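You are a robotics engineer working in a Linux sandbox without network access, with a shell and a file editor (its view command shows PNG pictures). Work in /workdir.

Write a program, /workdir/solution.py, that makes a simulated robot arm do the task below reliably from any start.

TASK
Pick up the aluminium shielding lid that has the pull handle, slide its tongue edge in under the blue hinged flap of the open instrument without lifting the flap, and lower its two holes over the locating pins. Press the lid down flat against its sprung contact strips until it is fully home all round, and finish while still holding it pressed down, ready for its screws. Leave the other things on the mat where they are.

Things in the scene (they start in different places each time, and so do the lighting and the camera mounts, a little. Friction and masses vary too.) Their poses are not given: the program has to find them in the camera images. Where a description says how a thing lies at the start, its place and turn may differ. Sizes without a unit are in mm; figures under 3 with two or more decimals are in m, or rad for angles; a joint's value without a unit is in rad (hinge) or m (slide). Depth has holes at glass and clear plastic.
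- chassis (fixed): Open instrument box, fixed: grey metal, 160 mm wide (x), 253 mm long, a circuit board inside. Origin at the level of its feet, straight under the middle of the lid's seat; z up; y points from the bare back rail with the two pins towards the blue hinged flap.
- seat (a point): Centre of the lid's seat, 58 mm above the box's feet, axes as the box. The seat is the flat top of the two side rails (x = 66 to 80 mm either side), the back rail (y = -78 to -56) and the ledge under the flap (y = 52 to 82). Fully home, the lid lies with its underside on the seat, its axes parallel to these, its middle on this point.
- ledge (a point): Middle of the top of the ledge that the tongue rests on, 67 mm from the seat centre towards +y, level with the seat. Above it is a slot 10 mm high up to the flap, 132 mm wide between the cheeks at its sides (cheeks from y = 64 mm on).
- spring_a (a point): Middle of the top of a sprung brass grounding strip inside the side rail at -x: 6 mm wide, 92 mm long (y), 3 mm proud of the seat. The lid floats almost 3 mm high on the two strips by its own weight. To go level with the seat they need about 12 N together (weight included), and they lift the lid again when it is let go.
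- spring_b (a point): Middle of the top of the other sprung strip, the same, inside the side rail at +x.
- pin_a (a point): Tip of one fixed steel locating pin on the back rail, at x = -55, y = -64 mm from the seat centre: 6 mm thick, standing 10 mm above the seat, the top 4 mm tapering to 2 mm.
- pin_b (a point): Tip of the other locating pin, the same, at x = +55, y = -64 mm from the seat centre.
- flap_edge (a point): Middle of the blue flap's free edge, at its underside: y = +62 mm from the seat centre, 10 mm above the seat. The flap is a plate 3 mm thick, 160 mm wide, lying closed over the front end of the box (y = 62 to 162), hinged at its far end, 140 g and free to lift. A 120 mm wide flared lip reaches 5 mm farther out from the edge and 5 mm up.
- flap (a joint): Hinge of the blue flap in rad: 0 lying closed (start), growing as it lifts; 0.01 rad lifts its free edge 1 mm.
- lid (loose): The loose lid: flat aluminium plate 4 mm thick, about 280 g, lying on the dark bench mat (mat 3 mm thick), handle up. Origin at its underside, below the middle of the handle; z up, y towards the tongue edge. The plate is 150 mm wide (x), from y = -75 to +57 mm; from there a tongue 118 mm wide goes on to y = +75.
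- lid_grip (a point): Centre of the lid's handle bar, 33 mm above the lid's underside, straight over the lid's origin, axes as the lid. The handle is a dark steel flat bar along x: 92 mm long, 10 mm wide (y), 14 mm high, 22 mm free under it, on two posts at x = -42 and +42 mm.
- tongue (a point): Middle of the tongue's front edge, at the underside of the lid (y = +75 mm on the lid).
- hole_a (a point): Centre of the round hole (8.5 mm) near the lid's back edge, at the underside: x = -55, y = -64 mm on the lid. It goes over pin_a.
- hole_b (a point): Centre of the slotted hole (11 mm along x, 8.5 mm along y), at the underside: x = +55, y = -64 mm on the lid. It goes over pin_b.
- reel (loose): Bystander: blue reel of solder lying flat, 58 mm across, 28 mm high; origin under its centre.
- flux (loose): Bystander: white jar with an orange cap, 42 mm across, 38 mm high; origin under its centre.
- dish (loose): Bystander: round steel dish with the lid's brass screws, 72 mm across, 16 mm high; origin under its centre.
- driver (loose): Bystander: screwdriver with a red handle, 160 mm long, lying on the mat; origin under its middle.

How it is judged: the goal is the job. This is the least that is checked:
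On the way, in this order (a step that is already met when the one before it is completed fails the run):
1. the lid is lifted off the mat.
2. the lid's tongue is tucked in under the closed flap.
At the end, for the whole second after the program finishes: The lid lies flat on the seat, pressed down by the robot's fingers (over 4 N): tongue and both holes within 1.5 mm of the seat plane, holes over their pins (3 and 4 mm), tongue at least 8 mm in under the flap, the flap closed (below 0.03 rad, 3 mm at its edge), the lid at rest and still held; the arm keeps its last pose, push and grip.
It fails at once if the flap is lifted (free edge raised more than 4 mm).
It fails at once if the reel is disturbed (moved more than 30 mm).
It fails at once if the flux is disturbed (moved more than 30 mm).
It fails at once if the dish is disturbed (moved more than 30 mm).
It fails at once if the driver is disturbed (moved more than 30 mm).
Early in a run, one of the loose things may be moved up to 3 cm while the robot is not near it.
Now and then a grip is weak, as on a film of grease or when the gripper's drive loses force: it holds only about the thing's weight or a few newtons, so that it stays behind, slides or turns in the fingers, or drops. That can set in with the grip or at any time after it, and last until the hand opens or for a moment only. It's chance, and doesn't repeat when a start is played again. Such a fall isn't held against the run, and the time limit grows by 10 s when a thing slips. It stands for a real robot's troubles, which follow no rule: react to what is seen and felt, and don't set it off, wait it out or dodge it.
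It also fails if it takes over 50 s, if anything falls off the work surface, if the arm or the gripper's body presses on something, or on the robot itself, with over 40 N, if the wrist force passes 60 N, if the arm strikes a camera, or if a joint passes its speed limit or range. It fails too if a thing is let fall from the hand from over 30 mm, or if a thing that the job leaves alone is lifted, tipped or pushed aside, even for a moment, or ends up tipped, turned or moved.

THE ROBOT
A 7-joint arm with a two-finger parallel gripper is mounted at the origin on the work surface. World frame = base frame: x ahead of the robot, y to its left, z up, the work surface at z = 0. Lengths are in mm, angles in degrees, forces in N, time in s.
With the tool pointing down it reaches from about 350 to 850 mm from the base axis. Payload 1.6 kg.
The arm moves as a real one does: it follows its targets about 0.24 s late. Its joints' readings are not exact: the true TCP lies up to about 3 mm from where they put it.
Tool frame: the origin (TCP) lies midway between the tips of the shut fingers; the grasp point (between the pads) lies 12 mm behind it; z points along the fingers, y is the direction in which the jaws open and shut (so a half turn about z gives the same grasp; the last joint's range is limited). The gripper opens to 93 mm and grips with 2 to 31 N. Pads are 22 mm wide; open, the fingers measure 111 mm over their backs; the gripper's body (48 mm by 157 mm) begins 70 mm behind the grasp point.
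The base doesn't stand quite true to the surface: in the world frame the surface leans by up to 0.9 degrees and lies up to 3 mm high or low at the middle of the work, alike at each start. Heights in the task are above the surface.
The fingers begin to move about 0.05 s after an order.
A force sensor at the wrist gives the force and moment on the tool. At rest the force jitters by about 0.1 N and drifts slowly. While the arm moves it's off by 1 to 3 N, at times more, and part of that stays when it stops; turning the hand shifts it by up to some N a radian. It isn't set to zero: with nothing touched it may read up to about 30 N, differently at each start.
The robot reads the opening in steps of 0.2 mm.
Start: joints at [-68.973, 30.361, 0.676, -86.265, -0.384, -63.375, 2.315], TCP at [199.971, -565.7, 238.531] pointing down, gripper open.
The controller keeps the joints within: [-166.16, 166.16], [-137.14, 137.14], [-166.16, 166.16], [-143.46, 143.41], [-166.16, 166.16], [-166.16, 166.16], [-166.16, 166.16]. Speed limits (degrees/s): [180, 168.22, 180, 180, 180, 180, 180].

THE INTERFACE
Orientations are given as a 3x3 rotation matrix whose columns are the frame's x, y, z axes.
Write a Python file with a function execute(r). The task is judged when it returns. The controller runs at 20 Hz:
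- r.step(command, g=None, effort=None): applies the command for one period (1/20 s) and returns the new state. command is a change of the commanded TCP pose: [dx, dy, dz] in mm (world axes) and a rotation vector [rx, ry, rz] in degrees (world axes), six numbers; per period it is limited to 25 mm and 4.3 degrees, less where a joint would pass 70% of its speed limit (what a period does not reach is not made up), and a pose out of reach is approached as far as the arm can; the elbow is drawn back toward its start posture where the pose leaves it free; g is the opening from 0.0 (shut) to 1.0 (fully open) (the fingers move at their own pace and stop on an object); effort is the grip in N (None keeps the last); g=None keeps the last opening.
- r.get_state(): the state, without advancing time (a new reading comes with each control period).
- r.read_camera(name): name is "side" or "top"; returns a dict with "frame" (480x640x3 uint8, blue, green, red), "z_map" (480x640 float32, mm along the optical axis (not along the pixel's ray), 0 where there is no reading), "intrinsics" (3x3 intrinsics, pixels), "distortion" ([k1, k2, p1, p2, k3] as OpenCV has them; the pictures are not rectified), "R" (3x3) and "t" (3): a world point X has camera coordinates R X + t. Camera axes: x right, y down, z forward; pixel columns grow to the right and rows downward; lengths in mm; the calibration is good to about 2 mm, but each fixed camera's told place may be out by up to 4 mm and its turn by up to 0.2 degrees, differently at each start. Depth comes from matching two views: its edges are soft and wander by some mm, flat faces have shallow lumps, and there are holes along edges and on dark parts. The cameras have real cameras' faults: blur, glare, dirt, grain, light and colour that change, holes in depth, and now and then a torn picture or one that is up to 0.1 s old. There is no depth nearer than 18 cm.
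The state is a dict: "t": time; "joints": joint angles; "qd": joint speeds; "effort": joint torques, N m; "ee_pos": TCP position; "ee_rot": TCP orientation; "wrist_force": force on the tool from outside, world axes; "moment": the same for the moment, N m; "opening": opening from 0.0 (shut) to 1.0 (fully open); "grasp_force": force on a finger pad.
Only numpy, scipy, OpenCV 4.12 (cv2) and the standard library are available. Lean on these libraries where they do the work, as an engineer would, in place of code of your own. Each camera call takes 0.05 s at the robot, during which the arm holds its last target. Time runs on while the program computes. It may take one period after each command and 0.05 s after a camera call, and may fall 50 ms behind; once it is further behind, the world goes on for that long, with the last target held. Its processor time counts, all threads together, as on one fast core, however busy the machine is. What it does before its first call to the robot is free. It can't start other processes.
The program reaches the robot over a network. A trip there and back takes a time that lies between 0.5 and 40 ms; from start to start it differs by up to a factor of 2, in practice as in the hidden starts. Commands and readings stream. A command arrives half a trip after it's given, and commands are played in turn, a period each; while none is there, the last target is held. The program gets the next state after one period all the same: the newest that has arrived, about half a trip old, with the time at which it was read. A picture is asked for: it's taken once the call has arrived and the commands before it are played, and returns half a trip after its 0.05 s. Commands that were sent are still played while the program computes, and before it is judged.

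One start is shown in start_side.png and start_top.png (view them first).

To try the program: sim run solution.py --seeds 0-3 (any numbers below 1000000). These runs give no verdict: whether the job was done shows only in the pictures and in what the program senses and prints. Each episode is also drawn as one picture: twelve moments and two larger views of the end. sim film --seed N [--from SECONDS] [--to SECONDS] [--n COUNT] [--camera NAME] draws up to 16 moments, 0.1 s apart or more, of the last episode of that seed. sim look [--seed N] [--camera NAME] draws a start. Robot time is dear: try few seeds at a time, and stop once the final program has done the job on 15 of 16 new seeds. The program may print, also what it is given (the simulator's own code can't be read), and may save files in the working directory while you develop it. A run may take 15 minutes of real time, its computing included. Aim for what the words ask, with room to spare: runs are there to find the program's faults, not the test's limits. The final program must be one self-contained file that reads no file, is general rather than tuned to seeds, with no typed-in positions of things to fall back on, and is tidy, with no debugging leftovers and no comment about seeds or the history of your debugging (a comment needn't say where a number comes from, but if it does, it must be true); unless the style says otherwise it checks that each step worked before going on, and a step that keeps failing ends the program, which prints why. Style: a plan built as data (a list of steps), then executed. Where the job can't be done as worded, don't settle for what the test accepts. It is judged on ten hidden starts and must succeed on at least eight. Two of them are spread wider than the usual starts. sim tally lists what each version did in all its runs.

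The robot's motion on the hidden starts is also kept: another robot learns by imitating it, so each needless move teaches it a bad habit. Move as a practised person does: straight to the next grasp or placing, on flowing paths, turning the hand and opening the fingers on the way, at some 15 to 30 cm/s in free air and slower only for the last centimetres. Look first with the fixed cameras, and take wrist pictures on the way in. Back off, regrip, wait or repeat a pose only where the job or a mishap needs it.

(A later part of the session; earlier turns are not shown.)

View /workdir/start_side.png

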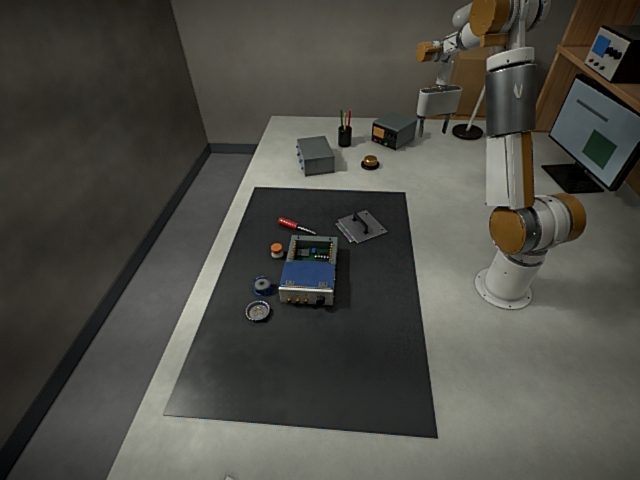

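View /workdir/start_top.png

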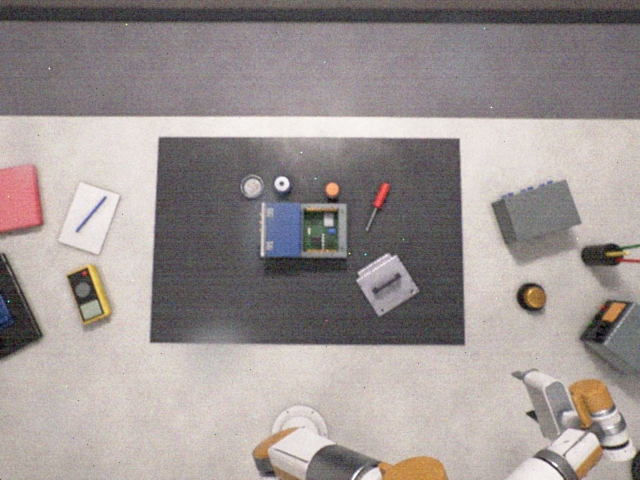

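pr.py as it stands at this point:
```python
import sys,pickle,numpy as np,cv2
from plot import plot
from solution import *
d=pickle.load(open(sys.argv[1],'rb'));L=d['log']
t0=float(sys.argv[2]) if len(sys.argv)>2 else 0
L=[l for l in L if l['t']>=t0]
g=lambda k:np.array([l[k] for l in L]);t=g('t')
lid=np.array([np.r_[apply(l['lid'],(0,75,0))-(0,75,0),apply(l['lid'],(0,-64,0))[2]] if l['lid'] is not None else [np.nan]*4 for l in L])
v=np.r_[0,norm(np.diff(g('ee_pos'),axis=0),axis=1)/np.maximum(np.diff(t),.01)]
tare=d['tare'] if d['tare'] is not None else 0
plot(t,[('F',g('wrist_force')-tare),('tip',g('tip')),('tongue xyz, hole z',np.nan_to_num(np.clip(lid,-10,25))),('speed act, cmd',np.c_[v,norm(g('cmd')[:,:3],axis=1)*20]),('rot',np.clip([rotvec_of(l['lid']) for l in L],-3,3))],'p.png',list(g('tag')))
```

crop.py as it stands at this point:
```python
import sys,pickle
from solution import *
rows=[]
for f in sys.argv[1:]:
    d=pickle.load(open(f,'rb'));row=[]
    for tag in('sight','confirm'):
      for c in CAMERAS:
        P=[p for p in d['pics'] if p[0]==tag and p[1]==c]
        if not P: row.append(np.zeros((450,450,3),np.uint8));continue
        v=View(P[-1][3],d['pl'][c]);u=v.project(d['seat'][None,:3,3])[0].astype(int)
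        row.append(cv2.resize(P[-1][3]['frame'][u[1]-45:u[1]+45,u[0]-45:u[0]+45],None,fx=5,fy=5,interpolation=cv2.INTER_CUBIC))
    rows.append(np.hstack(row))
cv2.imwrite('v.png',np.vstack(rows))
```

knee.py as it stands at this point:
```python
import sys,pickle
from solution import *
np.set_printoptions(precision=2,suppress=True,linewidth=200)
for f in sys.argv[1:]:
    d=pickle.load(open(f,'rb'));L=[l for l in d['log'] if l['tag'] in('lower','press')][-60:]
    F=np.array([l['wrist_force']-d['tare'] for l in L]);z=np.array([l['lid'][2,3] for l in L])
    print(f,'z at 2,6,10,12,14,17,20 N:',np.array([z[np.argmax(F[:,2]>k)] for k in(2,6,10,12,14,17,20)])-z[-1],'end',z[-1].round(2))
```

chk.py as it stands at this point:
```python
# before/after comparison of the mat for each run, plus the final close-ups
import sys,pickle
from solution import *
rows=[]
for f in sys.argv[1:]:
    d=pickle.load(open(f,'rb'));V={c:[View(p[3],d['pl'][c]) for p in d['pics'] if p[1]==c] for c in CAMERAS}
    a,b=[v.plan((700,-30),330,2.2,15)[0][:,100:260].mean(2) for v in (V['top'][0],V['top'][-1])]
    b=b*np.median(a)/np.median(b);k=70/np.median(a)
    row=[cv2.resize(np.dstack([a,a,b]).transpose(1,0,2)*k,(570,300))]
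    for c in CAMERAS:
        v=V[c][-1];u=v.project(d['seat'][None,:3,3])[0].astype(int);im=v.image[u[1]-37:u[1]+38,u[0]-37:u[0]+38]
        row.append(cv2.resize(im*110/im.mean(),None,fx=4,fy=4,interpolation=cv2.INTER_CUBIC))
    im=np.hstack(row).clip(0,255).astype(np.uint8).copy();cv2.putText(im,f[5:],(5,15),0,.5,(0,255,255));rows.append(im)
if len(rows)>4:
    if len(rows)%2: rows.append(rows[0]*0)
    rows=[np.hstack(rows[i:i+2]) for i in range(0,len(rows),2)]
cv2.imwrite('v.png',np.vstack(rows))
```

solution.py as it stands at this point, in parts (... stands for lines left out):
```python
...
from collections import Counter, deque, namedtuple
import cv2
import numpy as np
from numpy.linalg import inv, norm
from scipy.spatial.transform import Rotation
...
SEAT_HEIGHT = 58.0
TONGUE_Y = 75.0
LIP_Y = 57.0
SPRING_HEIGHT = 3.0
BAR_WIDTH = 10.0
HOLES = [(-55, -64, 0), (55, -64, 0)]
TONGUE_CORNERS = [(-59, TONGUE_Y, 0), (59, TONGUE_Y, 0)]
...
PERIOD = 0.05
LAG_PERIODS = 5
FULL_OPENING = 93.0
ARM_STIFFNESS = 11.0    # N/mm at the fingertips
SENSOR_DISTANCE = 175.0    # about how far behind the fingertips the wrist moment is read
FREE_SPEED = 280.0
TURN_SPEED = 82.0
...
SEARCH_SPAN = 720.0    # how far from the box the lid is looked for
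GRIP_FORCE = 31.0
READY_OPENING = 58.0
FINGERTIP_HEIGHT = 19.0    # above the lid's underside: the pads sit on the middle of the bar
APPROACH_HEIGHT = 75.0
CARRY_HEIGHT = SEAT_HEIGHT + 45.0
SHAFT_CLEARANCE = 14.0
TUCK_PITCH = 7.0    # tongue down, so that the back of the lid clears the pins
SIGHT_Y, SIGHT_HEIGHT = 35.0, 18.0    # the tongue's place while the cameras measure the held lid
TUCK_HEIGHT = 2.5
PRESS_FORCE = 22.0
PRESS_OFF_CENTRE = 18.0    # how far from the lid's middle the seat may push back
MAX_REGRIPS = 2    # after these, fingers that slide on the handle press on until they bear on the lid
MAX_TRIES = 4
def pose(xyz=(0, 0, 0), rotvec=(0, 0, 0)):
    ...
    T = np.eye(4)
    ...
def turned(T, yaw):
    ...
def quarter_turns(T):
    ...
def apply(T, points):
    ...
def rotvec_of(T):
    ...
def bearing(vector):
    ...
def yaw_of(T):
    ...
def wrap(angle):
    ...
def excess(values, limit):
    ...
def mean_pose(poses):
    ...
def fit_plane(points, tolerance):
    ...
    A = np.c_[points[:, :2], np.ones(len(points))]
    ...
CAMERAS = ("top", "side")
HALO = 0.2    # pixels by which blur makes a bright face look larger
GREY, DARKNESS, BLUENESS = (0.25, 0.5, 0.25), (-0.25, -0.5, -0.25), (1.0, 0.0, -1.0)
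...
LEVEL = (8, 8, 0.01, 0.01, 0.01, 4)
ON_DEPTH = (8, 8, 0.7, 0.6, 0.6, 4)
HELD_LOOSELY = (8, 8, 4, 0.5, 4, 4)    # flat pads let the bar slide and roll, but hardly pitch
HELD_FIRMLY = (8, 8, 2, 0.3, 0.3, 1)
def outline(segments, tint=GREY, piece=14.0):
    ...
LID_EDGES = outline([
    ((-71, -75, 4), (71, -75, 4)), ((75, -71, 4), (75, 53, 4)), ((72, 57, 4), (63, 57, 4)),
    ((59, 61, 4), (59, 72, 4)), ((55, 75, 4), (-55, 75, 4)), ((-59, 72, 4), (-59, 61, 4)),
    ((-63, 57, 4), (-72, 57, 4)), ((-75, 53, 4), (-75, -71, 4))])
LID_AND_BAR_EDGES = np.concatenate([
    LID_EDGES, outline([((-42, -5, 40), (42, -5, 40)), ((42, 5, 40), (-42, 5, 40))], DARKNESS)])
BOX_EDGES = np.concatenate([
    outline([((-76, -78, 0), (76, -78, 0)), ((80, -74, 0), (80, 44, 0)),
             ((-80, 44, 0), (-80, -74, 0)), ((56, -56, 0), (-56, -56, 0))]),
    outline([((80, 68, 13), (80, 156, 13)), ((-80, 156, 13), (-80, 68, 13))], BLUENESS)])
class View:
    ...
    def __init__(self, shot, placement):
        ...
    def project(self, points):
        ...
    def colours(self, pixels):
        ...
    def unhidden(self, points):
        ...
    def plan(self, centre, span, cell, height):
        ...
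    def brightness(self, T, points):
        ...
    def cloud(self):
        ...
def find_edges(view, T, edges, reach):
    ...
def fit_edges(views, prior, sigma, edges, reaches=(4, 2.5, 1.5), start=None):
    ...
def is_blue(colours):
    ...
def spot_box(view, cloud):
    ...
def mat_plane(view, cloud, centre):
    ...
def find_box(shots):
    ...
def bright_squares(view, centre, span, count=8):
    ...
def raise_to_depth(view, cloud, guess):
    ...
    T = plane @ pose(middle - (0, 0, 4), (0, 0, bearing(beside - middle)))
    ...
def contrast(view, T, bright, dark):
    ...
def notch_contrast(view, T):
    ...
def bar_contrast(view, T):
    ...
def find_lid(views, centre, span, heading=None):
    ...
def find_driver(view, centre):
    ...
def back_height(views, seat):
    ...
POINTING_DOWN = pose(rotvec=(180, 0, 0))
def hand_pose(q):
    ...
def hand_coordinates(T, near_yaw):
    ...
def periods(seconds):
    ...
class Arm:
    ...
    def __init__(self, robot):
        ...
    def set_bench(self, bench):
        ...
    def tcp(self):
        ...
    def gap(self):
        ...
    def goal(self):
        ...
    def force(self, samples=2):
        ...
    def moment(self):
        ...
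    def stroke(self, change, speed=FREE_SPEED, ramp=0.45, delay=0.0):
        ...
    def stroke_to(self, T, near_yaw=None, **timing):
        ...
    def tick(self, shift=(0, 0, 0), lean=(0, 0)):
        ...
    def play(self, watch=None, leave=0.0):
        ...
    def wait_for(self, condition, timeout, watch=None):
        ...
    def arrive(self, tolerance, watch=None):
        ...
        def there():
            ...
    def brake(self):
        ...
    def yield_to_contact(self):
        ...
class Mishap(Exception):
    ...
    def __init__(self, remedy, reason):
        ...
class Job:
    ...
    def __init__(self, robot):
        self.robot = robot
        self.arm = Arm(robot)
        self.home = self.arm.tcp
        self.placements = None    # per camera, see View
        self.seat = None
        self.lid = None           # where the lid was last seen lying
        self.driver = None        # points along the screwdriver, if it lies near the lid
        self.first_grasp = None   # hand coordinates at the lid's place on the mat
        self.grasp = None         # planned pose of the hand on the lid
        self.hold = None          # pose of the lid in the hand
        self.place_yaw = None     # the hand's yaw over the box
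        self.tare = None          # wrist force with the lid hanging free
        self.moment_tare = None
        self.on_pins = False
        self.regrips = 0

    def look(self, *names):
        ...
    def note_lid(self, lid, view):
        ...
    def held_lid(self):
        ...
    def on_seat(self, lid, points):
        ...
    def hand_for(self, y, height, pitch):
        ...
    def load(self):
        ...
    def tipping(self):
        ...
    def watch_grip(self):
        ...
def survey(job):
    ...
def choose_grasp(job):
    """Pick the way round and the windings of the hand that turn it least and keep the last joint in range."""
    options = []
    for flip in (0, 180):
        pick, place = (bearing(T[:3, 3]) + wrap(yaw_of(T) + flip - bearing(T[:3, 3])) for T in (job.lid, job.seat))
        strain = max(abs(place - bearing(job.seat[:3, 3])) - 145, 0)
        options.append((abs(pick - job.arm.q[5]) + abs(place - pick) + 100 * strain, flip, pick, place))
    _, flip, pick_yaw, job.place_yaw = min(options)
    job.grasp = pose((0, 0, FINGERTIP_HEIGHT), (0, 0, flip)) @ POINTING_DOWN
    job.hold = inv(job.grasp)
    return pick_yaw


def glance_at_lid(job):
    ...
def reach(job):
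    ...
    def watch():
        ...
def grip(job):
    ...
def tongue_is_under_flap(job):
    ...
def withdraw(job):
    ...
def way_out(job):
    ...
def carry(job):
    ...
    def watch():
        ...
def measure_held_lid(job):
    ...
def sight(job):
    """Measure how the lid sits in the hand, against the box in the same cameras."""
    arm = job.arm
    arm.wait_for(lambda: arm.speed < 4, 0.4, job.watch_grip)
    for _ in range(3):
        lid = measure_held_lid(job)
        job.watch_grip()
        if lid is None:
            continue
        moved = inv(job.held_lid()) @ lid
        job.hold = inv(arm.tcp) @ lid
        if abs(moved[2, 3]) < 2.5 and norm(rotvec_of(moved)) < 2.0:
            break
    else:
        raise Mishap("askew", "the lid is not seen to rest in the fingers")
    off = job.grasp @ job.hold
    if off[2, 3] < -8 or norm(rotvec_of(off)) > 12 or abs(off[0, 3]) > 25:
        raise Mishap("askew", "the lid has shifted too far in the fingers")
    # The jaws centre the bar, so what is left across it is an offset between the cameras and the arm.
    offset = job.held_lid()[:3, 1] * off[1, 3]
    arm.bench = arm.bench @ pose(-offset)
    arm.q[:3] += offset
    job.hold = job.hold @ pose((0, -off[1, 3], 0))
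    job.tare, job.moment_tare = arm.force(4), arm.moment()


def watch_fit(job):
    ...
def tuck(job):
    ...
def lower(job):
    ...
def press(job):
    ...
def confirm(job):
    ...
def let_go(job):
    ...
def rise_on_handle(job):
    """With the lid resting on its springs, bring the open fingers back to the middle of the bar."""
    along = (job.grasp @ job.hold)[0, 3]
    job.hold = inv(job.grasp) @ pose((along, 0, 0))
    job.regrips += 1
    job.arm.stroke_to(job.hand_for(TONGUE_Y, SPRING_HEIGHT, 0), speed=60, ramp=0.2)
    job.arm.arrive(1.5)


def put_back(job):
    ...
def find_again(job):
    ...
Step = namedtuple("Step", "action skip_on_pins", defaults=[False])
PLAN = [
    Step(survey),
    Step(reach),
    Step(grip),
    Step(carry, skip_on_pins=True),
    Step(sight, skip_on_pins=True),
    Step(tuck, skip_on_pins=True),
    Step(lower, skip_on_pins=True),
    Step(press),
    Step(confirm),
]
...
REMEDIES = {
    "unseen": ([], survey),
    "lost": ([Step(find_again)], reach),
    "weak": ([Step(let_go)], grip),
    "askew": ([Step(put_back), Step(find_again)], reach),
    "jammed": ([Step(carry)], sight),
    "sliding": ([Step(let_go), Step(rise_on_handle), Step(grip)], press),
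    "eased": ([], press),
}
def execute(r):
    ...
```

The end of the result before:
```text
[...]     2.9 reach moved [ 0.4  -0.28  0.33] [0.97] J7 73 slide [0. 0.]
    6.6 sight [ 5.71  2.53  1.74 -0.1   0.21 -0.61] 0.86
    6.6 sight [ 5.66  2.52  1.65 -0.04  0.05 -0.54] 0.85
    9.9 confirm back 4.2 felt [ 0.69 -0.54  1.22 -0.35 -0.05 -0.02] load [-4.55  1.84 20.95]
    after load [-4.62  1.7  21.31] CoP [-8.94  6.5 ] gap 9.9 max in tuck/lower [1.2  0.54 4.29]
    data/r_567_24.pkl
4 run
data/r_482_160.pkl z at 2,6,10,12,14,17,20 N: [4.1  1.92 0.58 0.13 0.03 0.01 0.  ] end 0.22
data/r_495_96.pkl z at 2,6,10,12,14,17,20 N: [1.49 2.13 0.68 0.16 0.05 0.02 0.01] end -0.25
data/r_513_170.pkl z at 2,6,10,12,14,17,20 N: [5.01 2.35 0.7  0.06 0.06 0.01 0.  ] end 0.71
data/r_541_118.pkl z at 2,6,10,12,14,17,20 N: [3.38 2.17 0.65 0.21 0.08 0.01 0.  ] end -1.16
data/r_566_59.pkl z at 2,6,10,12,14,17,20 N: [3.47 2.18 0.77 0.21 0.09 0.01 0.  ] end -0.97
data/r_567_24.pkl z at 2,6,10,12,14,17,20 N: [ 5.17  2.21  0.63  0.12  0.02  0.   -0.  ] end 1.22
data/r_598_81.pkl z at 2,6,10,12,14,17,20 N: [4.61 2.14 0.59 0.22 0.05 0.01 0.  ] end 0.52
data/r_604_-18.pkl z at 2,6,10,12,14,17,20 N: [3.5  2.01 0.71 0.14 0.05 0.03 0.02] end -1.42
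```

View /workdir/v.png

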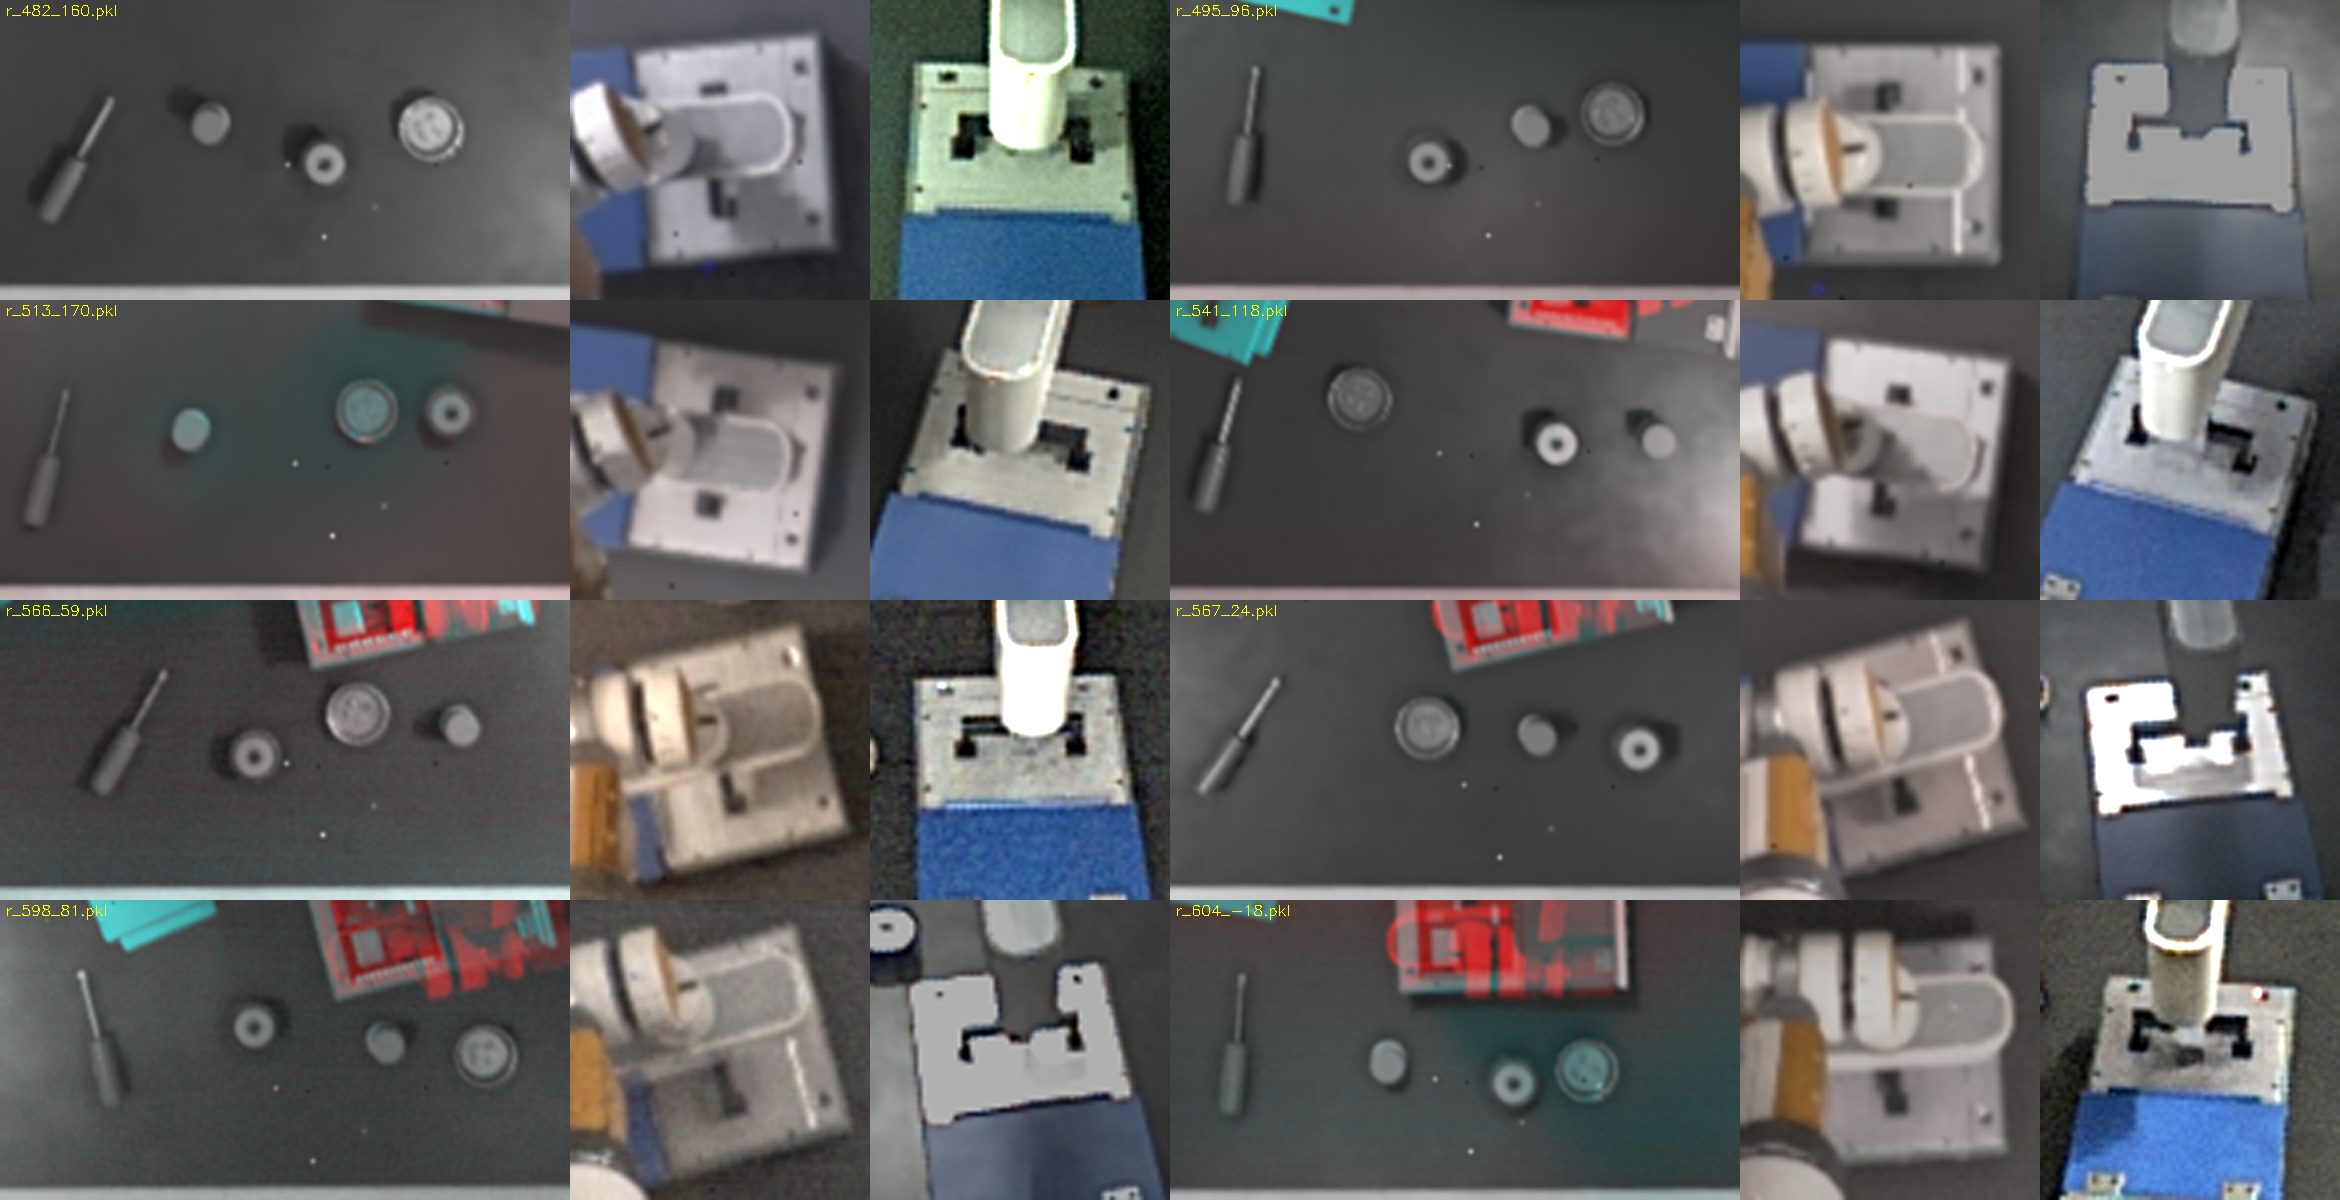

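```bash
cd /workdir; python3 pr.py data/r_495_96.pkl 6.5; cat > a10.py <<'E'
import sys,pickle,solution
from solution import *
np.set_printoptions(precision=2,suppress=True,linewidth=200)
for f in sys.argv[1:]:
    d=pickle.load(open(f,'rb'));L=d['log'];seat=d['seat']
    j=[k for k,l in enumerate(L) if l['tag']=='carry'][-1];exp=seat@L[j]['lid']
    V=[View(p[3],d['pl'][p[1]]) for p in d['pics'] if p[0]=='sight'][:2]
    T,_=fit_edges(V,exp,HELD_LOOSELY,LID_EDGES,(6,4,2.5,1.5))
    o=[]
    for v in V:
        s,n,st=find_edges(v,T,LID_EDGES,1.5);m=v.unhidden(apply(T,LID_EDGES[:,0]))&(st>0)
        ins=v.colours(v.project(apply(T,LID_EDGES[:,0]+6*LID_EDGES[:,2]))[None])[0].mean(1)
        o.append((np.median(s[m]).round(2),np.median(ins[m]).round()))
    print(f,(inv(exp)@T)[:3,3],np.array(o).ravel(),L[-1]['lid'][2,3].round(2))
E
python3 a10.py data/r_*; python3 crop.py data/r_495_96.pkl data/r_567_24.pkl
```

View /workdir/p.png

View /workdir/v.png

```text
data/r_482_160.pkl [-3.55 -1.84 -1.92] [ -0.1  181.     0.11  75.  ] 0.24
data/r_495_96.pkl [-0.63  0.63  2.89] [  0.07 152.     0.05 255.  ] -0.26
data/r_513_170.pkl [-4.28 -1.94 -1.35] [ -0.03 193.     0.01 177.  ] 0.72
data/r_541_118.pkl [ 0.65  1.42 -2.52] [ -0.31 242.    -0.01 134.  ] -1.16
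data/r_566_59.pkl [-0.73 -0.4  -2.48] [ -0.04 178.     0.03  89.  ] -0.97
data/r_567_24.pkl [6.12 3.16 1.06] [  0.21 153.     0.37 150.  ] 1.23
data/r_598_81.pkl [-2.06 -2.19 -1.46] [  0.11 133.     0.04 255.  ] 0.53
data/r_604_-18.pkl [ 1.63 -1.97 -4.35] [  0.02 154.     0.01  64.  ] -1.42
```

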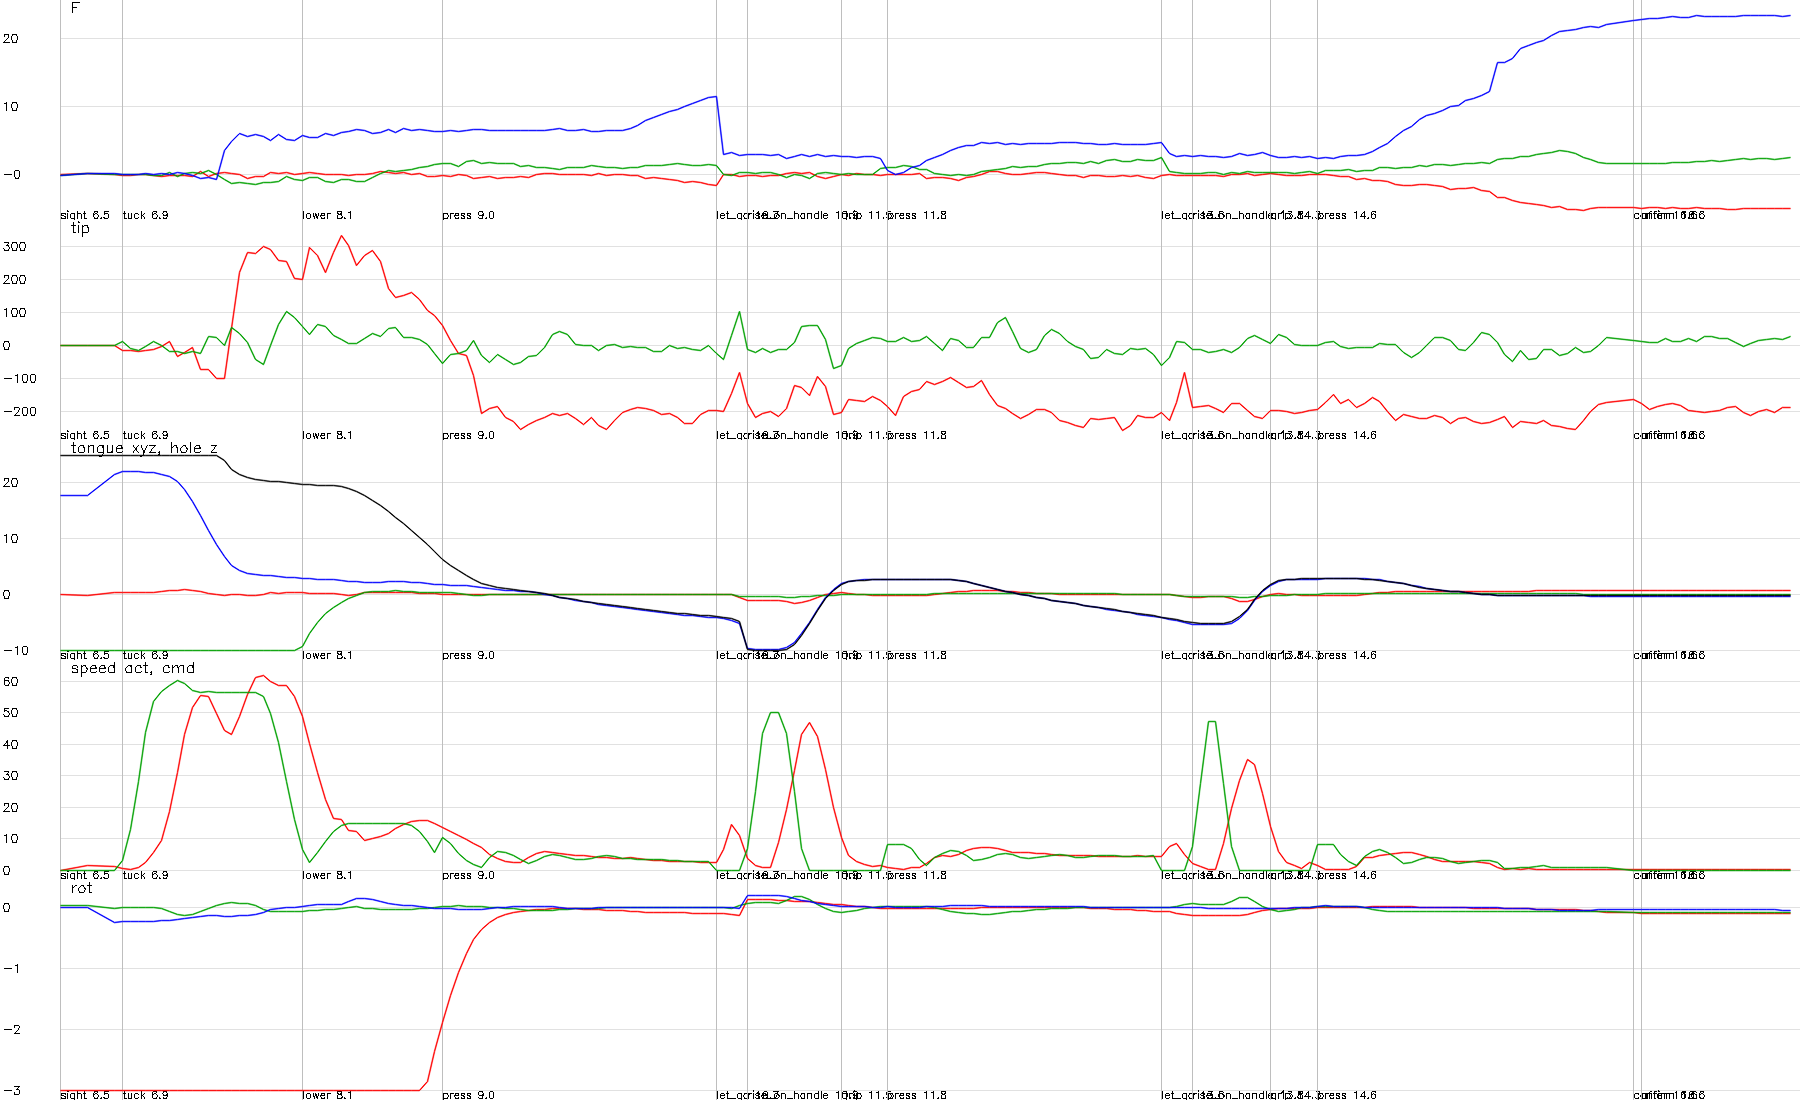

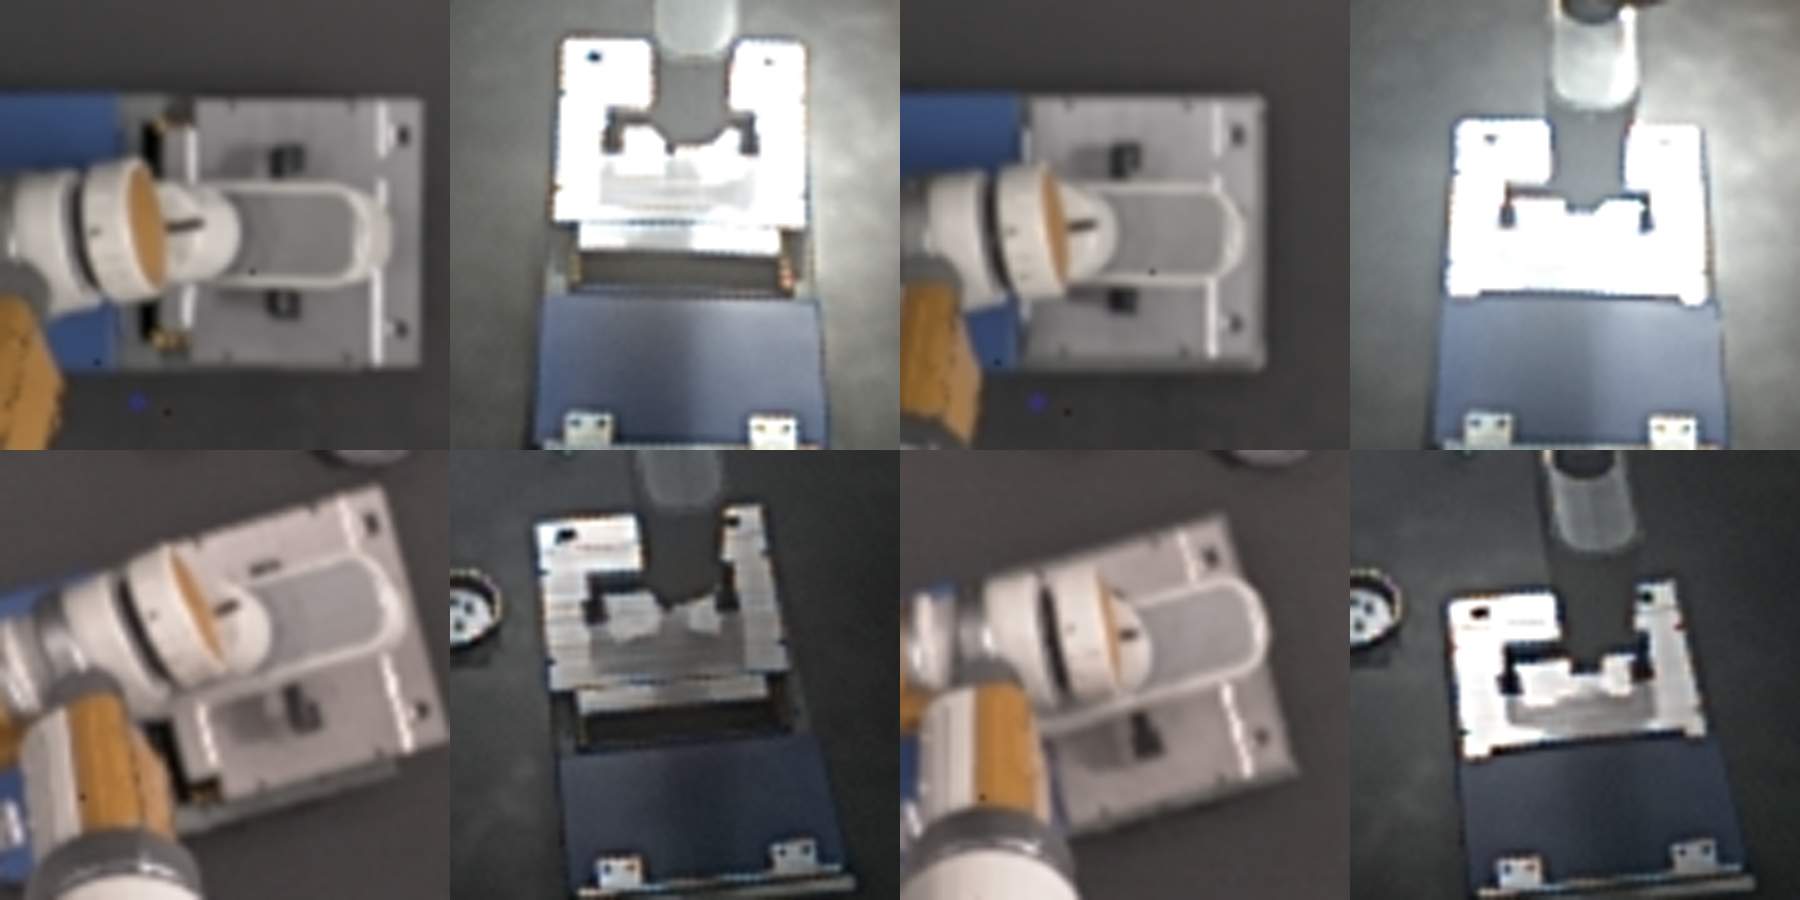

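```bash
cd /workdir; python3 - <<'E'
s=open('solution.py').read()
def rep(a,b,n=1):
    global s
    assert s.count(a)==n,(s.count(a),a)
    s=s.replace(a,b)
rep('''        self.place_yaw = None ''','''        self.glare = None         # how much too high the cameras see the held lid
        self.place_yaw = None ''')
rep('''    job.hold = inv(job.grasp)
    return pick_yaw''','''    job.hold, job.glare = inv(job.grasp), None
    return pick_yaw''')
rep('''    # The jaws centre the bar''','''    # A lid that has only hung in the fingers cannot have risen in them: that much is the doing of glare.
    if job.glare is None:
        job.glare = max(off[2, 3], 0.0)
    # The jaws centre the bar''')
rep("pose((0, -off[1, 3], 0))","pose((0, -off[1, 3], -job.glare))")
open('solution.py','w').write(s)
E
md5sum solution.py; rm -f data/r_*; cat solution.py dev_tail.py > dev.py; sim run dev.py --seeds 305 | grep -v drawn; rm data/r_*; for r in 400-403 404-407; do sim run dev.py --seeds $r | grep -v -e drawn -e 'is home'; done; python3 knee.py data/r_*; python3 chk.py data/r_*
```

View /workdir/v.png

```text
c7ea87b3ba04e2ebb253ae7501ee42f0  solution.py
seed 305: ran (12.37 s, 0.05 s of it while the program computed)
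  peaks (forces smoothed over 0.04 s; joint_speed as a share of its limit): {'wrist_N': 20.19, 'joint_speed': 0.5}
  printed:
    box [494.81  95.81] 1 lid [ 524.9  -212.99] 77 shares [0.83 0.57 1.   1.  ]
    3.3 reach moved [-15.3  -25.22   0.33] [0.41 0.97] J7 -81 slide [-0. -0.]
    6.7 sight [-0.1  -0.21  4.26 -0.66  0.27 -0.2 ] 0.9
    6.7 sight [-0.1  -0.1   3.92 -0.31 -0.03 -0.24] 0.9
    6.7 sight [ 0.07 -0.09  0.62 -0.48  0.64  0.04] 0.93
    6.7 sight [ 0.06  0.    0.37 -0.31  0.03 -0.23] 0.9
    10.1 confirm back 3.2 felt [ 0.5  -0.12  1.47 -0.08 -0.08 -0.07] load [-4.58  1.83 22.1 ]
    The lid is home and held down with 22 N.
    after load [-3.84  0.03 21.42] CoP [-8.39 -0.43] gap 9.9 max in tuck/lower [0.46 0.5  5.18]
    data/r_495_96.pkl
1 run
seed 400: ran (12.52 s, 0.12 s of it while the program computed)
  peaks (forces smoothed over 0.04 s; joint_speed as a share of its limit): {'wrist_N': 19.05, 'joint_speed': 0.54}
  printed:
    box [499.71 122.47] -4 lid [ 566.51 -244.54] 86 shares [0.96 0.79 0.88 0.93]
    3.4 reach moved [2.4  1.37 0.39] [1.] J7 -90 slide [-0. -0.]
    6.7 sight [-3.61 -0.08 -1.92  0.17  0.05 -0.17] 0.97
    6.7 sight [-3.6  -0.08 -1.84  0.09 -0.   -0.17] 0.97
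    10.2 confirm back 3.7 felt [ 0.62 -0.21 -0.1   0.   -0.09 -0.01] load [-4.05 -1.38 21.87]
    after load [-3.94 -1.42 21.71] CoP [-2.11 -0.61] gap 9.9 max in tuck/lower [0.81 0.62 2.16]
    data/r_500_122.pkl
seed 401: ran (12.83 s, 0.08 s of it while the program computed)
  peaks (forces smoothed over 0.04 s; joint_speed as a share of its limit): {'wrist_N': 18.84, 'joint_speed': 0.3}
  printed:
    box [632.29 -15.13] 12 lid [ 547.59 -227.2 ] -93 shares [1.   0.64 0.88 1.  ]
    3.3 reach moved [-14.91   9.89  -0.03] [0.97] J7 72 slide [0. 0.]
    6.6 sight [ 1.79  0.16 -1.07 -0.61  0.7  -0.25] 0.89
    6.6 sight [ 1.79  0.2  -0.66 -0.27  0.09 -0.22] 0.86
    10.5 confirm back 3.6 felt [ 0.67 -1.07 -0.03 -0.42 -0.05 -0.04] load [-3.72  0.02 20.34]
    after load [-4.05  0.05 20.88] CoP [-10.64  -2.45] gap 9.9 max in tuck/lower [0.66 0.57 0.84]
    data/r_632_-15.pkl
seed 402: ran (19.48 s, 0.14 s of it while the program computed)
  peaks (forces smoothed over 0.04 s; joint_speed as a share of its limit): {'wrist_N': 18.83, 'joint_speed': 0.53}
  printed:
    box [545.17 186.45] -7 lid [ 501.2  -274.99] 144 shares [0.96 1.   0.88 1.  ]
    4.2 reach moved [-18.44   2.95   0.17] [1.] J7 -150 slide [ 0. -0.]
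    5.0 s, carry: the lid slipped out of the fingers
    7.2 found [  22.56 -474.23  -58.     -0.     -0.    150.67] False [0.4 1. ]
    9.6 reach moved [-0.  0.  0.] [] J7 -144 slide [ 0. -0.]
    13.4 sight [-11.14   2.83  -0.09   0.05   1.27  -0.25] 0.87
    13.4 sight [-11.22   2.84   0.16   0.01   0.14  -0.11] 0.88
    17.2 confirm back 3.0 felt [ 0.67 -0.19  0.21  0.05 -0.46 -0.01] load [-4.38 -1.6  20.24]
    after load [-4.2  -1.56 20.78] CoP [-3.54 -6.24] gap 9.9 max in tuck/lower [0.81 0.77 2.46]
    data/r_545_186.pkl
seed 403: ran (13.87 s, 0.14 s of it while the program computed)
  peaks (forces smoothed over 0.04 s; joint_speed as a share of its limit): {'wrist_N': 19.31, 'joint_speed': 0.44}
  printed:
    box [570.65  39.3 ] 13 lid [ 558.01 -269.14] -176 shares [0.87 0.81 0.82 1.  ]
    3.3 reach moved [-0.06 -0.02 -0.01] [1.] J7 142 slide [-0.  0.]
    7.6 sight [-3.13 -1.95 -1.1  -0.07  0.5  -0.23] 0.97
    7.6 sight [-3.11 -1.92 -1.07 -0.01  0.09 -0.21] 0.99
    11.6 confirm back 4.3 felt [ 0.87 -0.39 -0.33 -0.09 -0.25  0.  ] load [-3.82  1.   20.93]
    after load [-4.5   0.86 21.78] CoP [-3.52 -7.77] gap 9.9 max in tuck/lower [0.62 0.74 1.57]
    data/r_571_39.pkl
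4 run
seed 404: ran (12.12 s, 0.29 s of it while the program computed)
  peaks (forces smoothed over 0.04 s; joint_speed as a share of its limit): {'wrist_N': 19.51, 'joint_speed': 0.2}
  printed:
    box [522.06 -24.25] 2 lid [ 467.54 -262.9 ] -18 shares [1.  1.  0.9 1. ]
    3.2 reach moved [-6.91 24.49  0.08] [1.] J7 -0 slide [-0.  0.]
    6.0 sight [ 0.15 -0.35 -2.31 -0.08 -0.38 -0.02] 0.94
    6.0 sight [ 0.15 -0.33 -2.12 -0.04 -0.07 -0.05] 0.94
    9.8 confirm back 3.4 felt [ 0.2  -0.25 -1.27 -0.23 -0.06 -0.  ] load [-4.1   1.9  21.23]
    after load [-4.73  1.94 22.2 ] CoP [-8.58 -3.05] gap 9.9 max in tuck/lower [0.73 0.96 0.68]
    data/r_522_-24.pkl
seed 405: ran (13.71 s, 0.17 s of it while the program computed)
  peaks (forces smoothed over 0.04 s; joint_speed as a share of its limit): {'wrist_N': 18.98, 'joint_speed': 0.48}
  printed:
    box [540.36  -7.56] 13 lid [ 524.7  -276.46] 134 shares [0.96 0.87 0.9  1.  ]
    4.1 reach moved [-0.48 -0.34 -0.08] [0.31 0.31 0.39 0.33 0.39 0.37 0.33 0.34 0.5  0.96] J7 -137 slide [ 0. -0.]
    7.5 sight [-2.56 -1.56 -2.31 -0.19  0.   -0.1 ] 0.99
    7.5 sight [-2.54 -1.51 -2.16 -0.09 -0.   -0.1 ] 0.99
    11.4 confirm back 3.1 felt [ 1.   -0.31 -0.3  -0.07 -0.22  0.02] load [-4.37  0.44 20.94]
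    after load [-4.29  0.53 20.99] CoP [-5.91 -6.76] gap 9.9 max in tuck/lower [0.65 1.   1.7 ]
    data/r_540_-8.pkl
seed 406: ran (12.87 s, 0.11 s of it while the program computed)
  peaks (forces smoothed over 0.04 s; joint_speed as a share of its limit): {'wrist_N': 19.42, 'joint_speed': 0.36}
  printed:
    box [533.09 107.65] 0 lid [ 513.39 -280.15] -142 shares [1.   1.   0.8  0.97]
    3.1 reach moved [-0.58 -1.2  -0.11] [0.97] J7 107 slide [-0.  0.]
    6.9 sight [ 2.71  0.38 -0.16 -0.32 -0.07 -0.31] 0.97
    6.9 sight [ 2.72  0.39 -0.12 -0.17 -0.01 -0.31] 0.97
    10.6 confirm back 4.4 felt [ 0.71  0.08  0.19 -0.05 -0.16  0.  ] load [-3.71  1.21 21.61]
    after load [-3.52  1.14 21.57] CoP [-9.98  3.78] gap 9.9 max in tuck/lower [0.61 0.81 1.4 ]
    data/r_533_108.pkl
seed 407: ran (12.76 s, 0.33 s of it while the program computed)
  peaks (forces smoothed over 0.04 s; joint_speed as a share of its limit): {'wrist_N': 19.78, 'joint_speed': 0.24}
  printed:
    box [555.27  -4.14] 0 lid [ 547.97 -262.5 ] -95 shares [1.   1.   0.82 1.  ]
    3.5 reach moved [-2.01 -0.25  0.14] [0.97] J7 70 slide [0. 0.]
    6.7 sight [ 5.52  0.7  -2.03 -0.12 -0.14 -0.27] 1.0
    6.7 sight [ 5.51  0.76 -1.83 -0.05 -0.02 -0.27] 1.0
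    10.4 confirm back 4.0 felt [ 0.29 -0.21 -0.72 -0.04 -0.08 -0.  ] load [-4.46  1.37 21.14]
    after load [-4.89  1.39 22.06] CoP [-7.96 -0.01] gap 9.9 max in tuck/lower [0.87 0.88 0.72]
    data/r_555_-4.pkl
4 run
data/r_500_122.pkl z at 2,6,10,12,14,17,20 N: [5.05 2.2  0.71 0.19 0.07 0.02 0.01] end -0.1
data/r_522_-24.pkl z at 2,6,10,12,14,17,20 N: [ 3.16  2.05  0.76  0.11  0.01  0.01 -0.  ] end -1.27
data/r_533_108.pkl z at 2,6,10,12,14,17,20 N: [ 4.2   2.08  0.74  0.13  0.03  0.   -0.  ] end 0.19
data/r_540_-8.pkl z at 2,6,10,12,14,17,20 N: [4.39 2.24 0.7  0.33 0.14 0.02 0.  ] end -0.3
data/r_545_186.pkl z at 2,6,10,12,14,17,20 N: [4.85 2.04 0.66 0.42 0.26 0.08 0.  ] end 0.23
data/r_555_-4.pkl z at 2,6,10,12,14,17,20 N: [ 3.51  1.9   0.58  0.1   0.03 -0.   -0.  ] end -0.72
data/r_571_39.pkl z at 2,6,10,12,14,17,20 N: [ 4.03  2.07  0.56  0.24  0.14  0.01 -0.  ] end -0.34
data/r_632_-15.pkl z at 2,6,10,12,14,17,20 N: [3.84 2.27 0.7  0.08 0.02 0.01 0.  ] end -0.03
```

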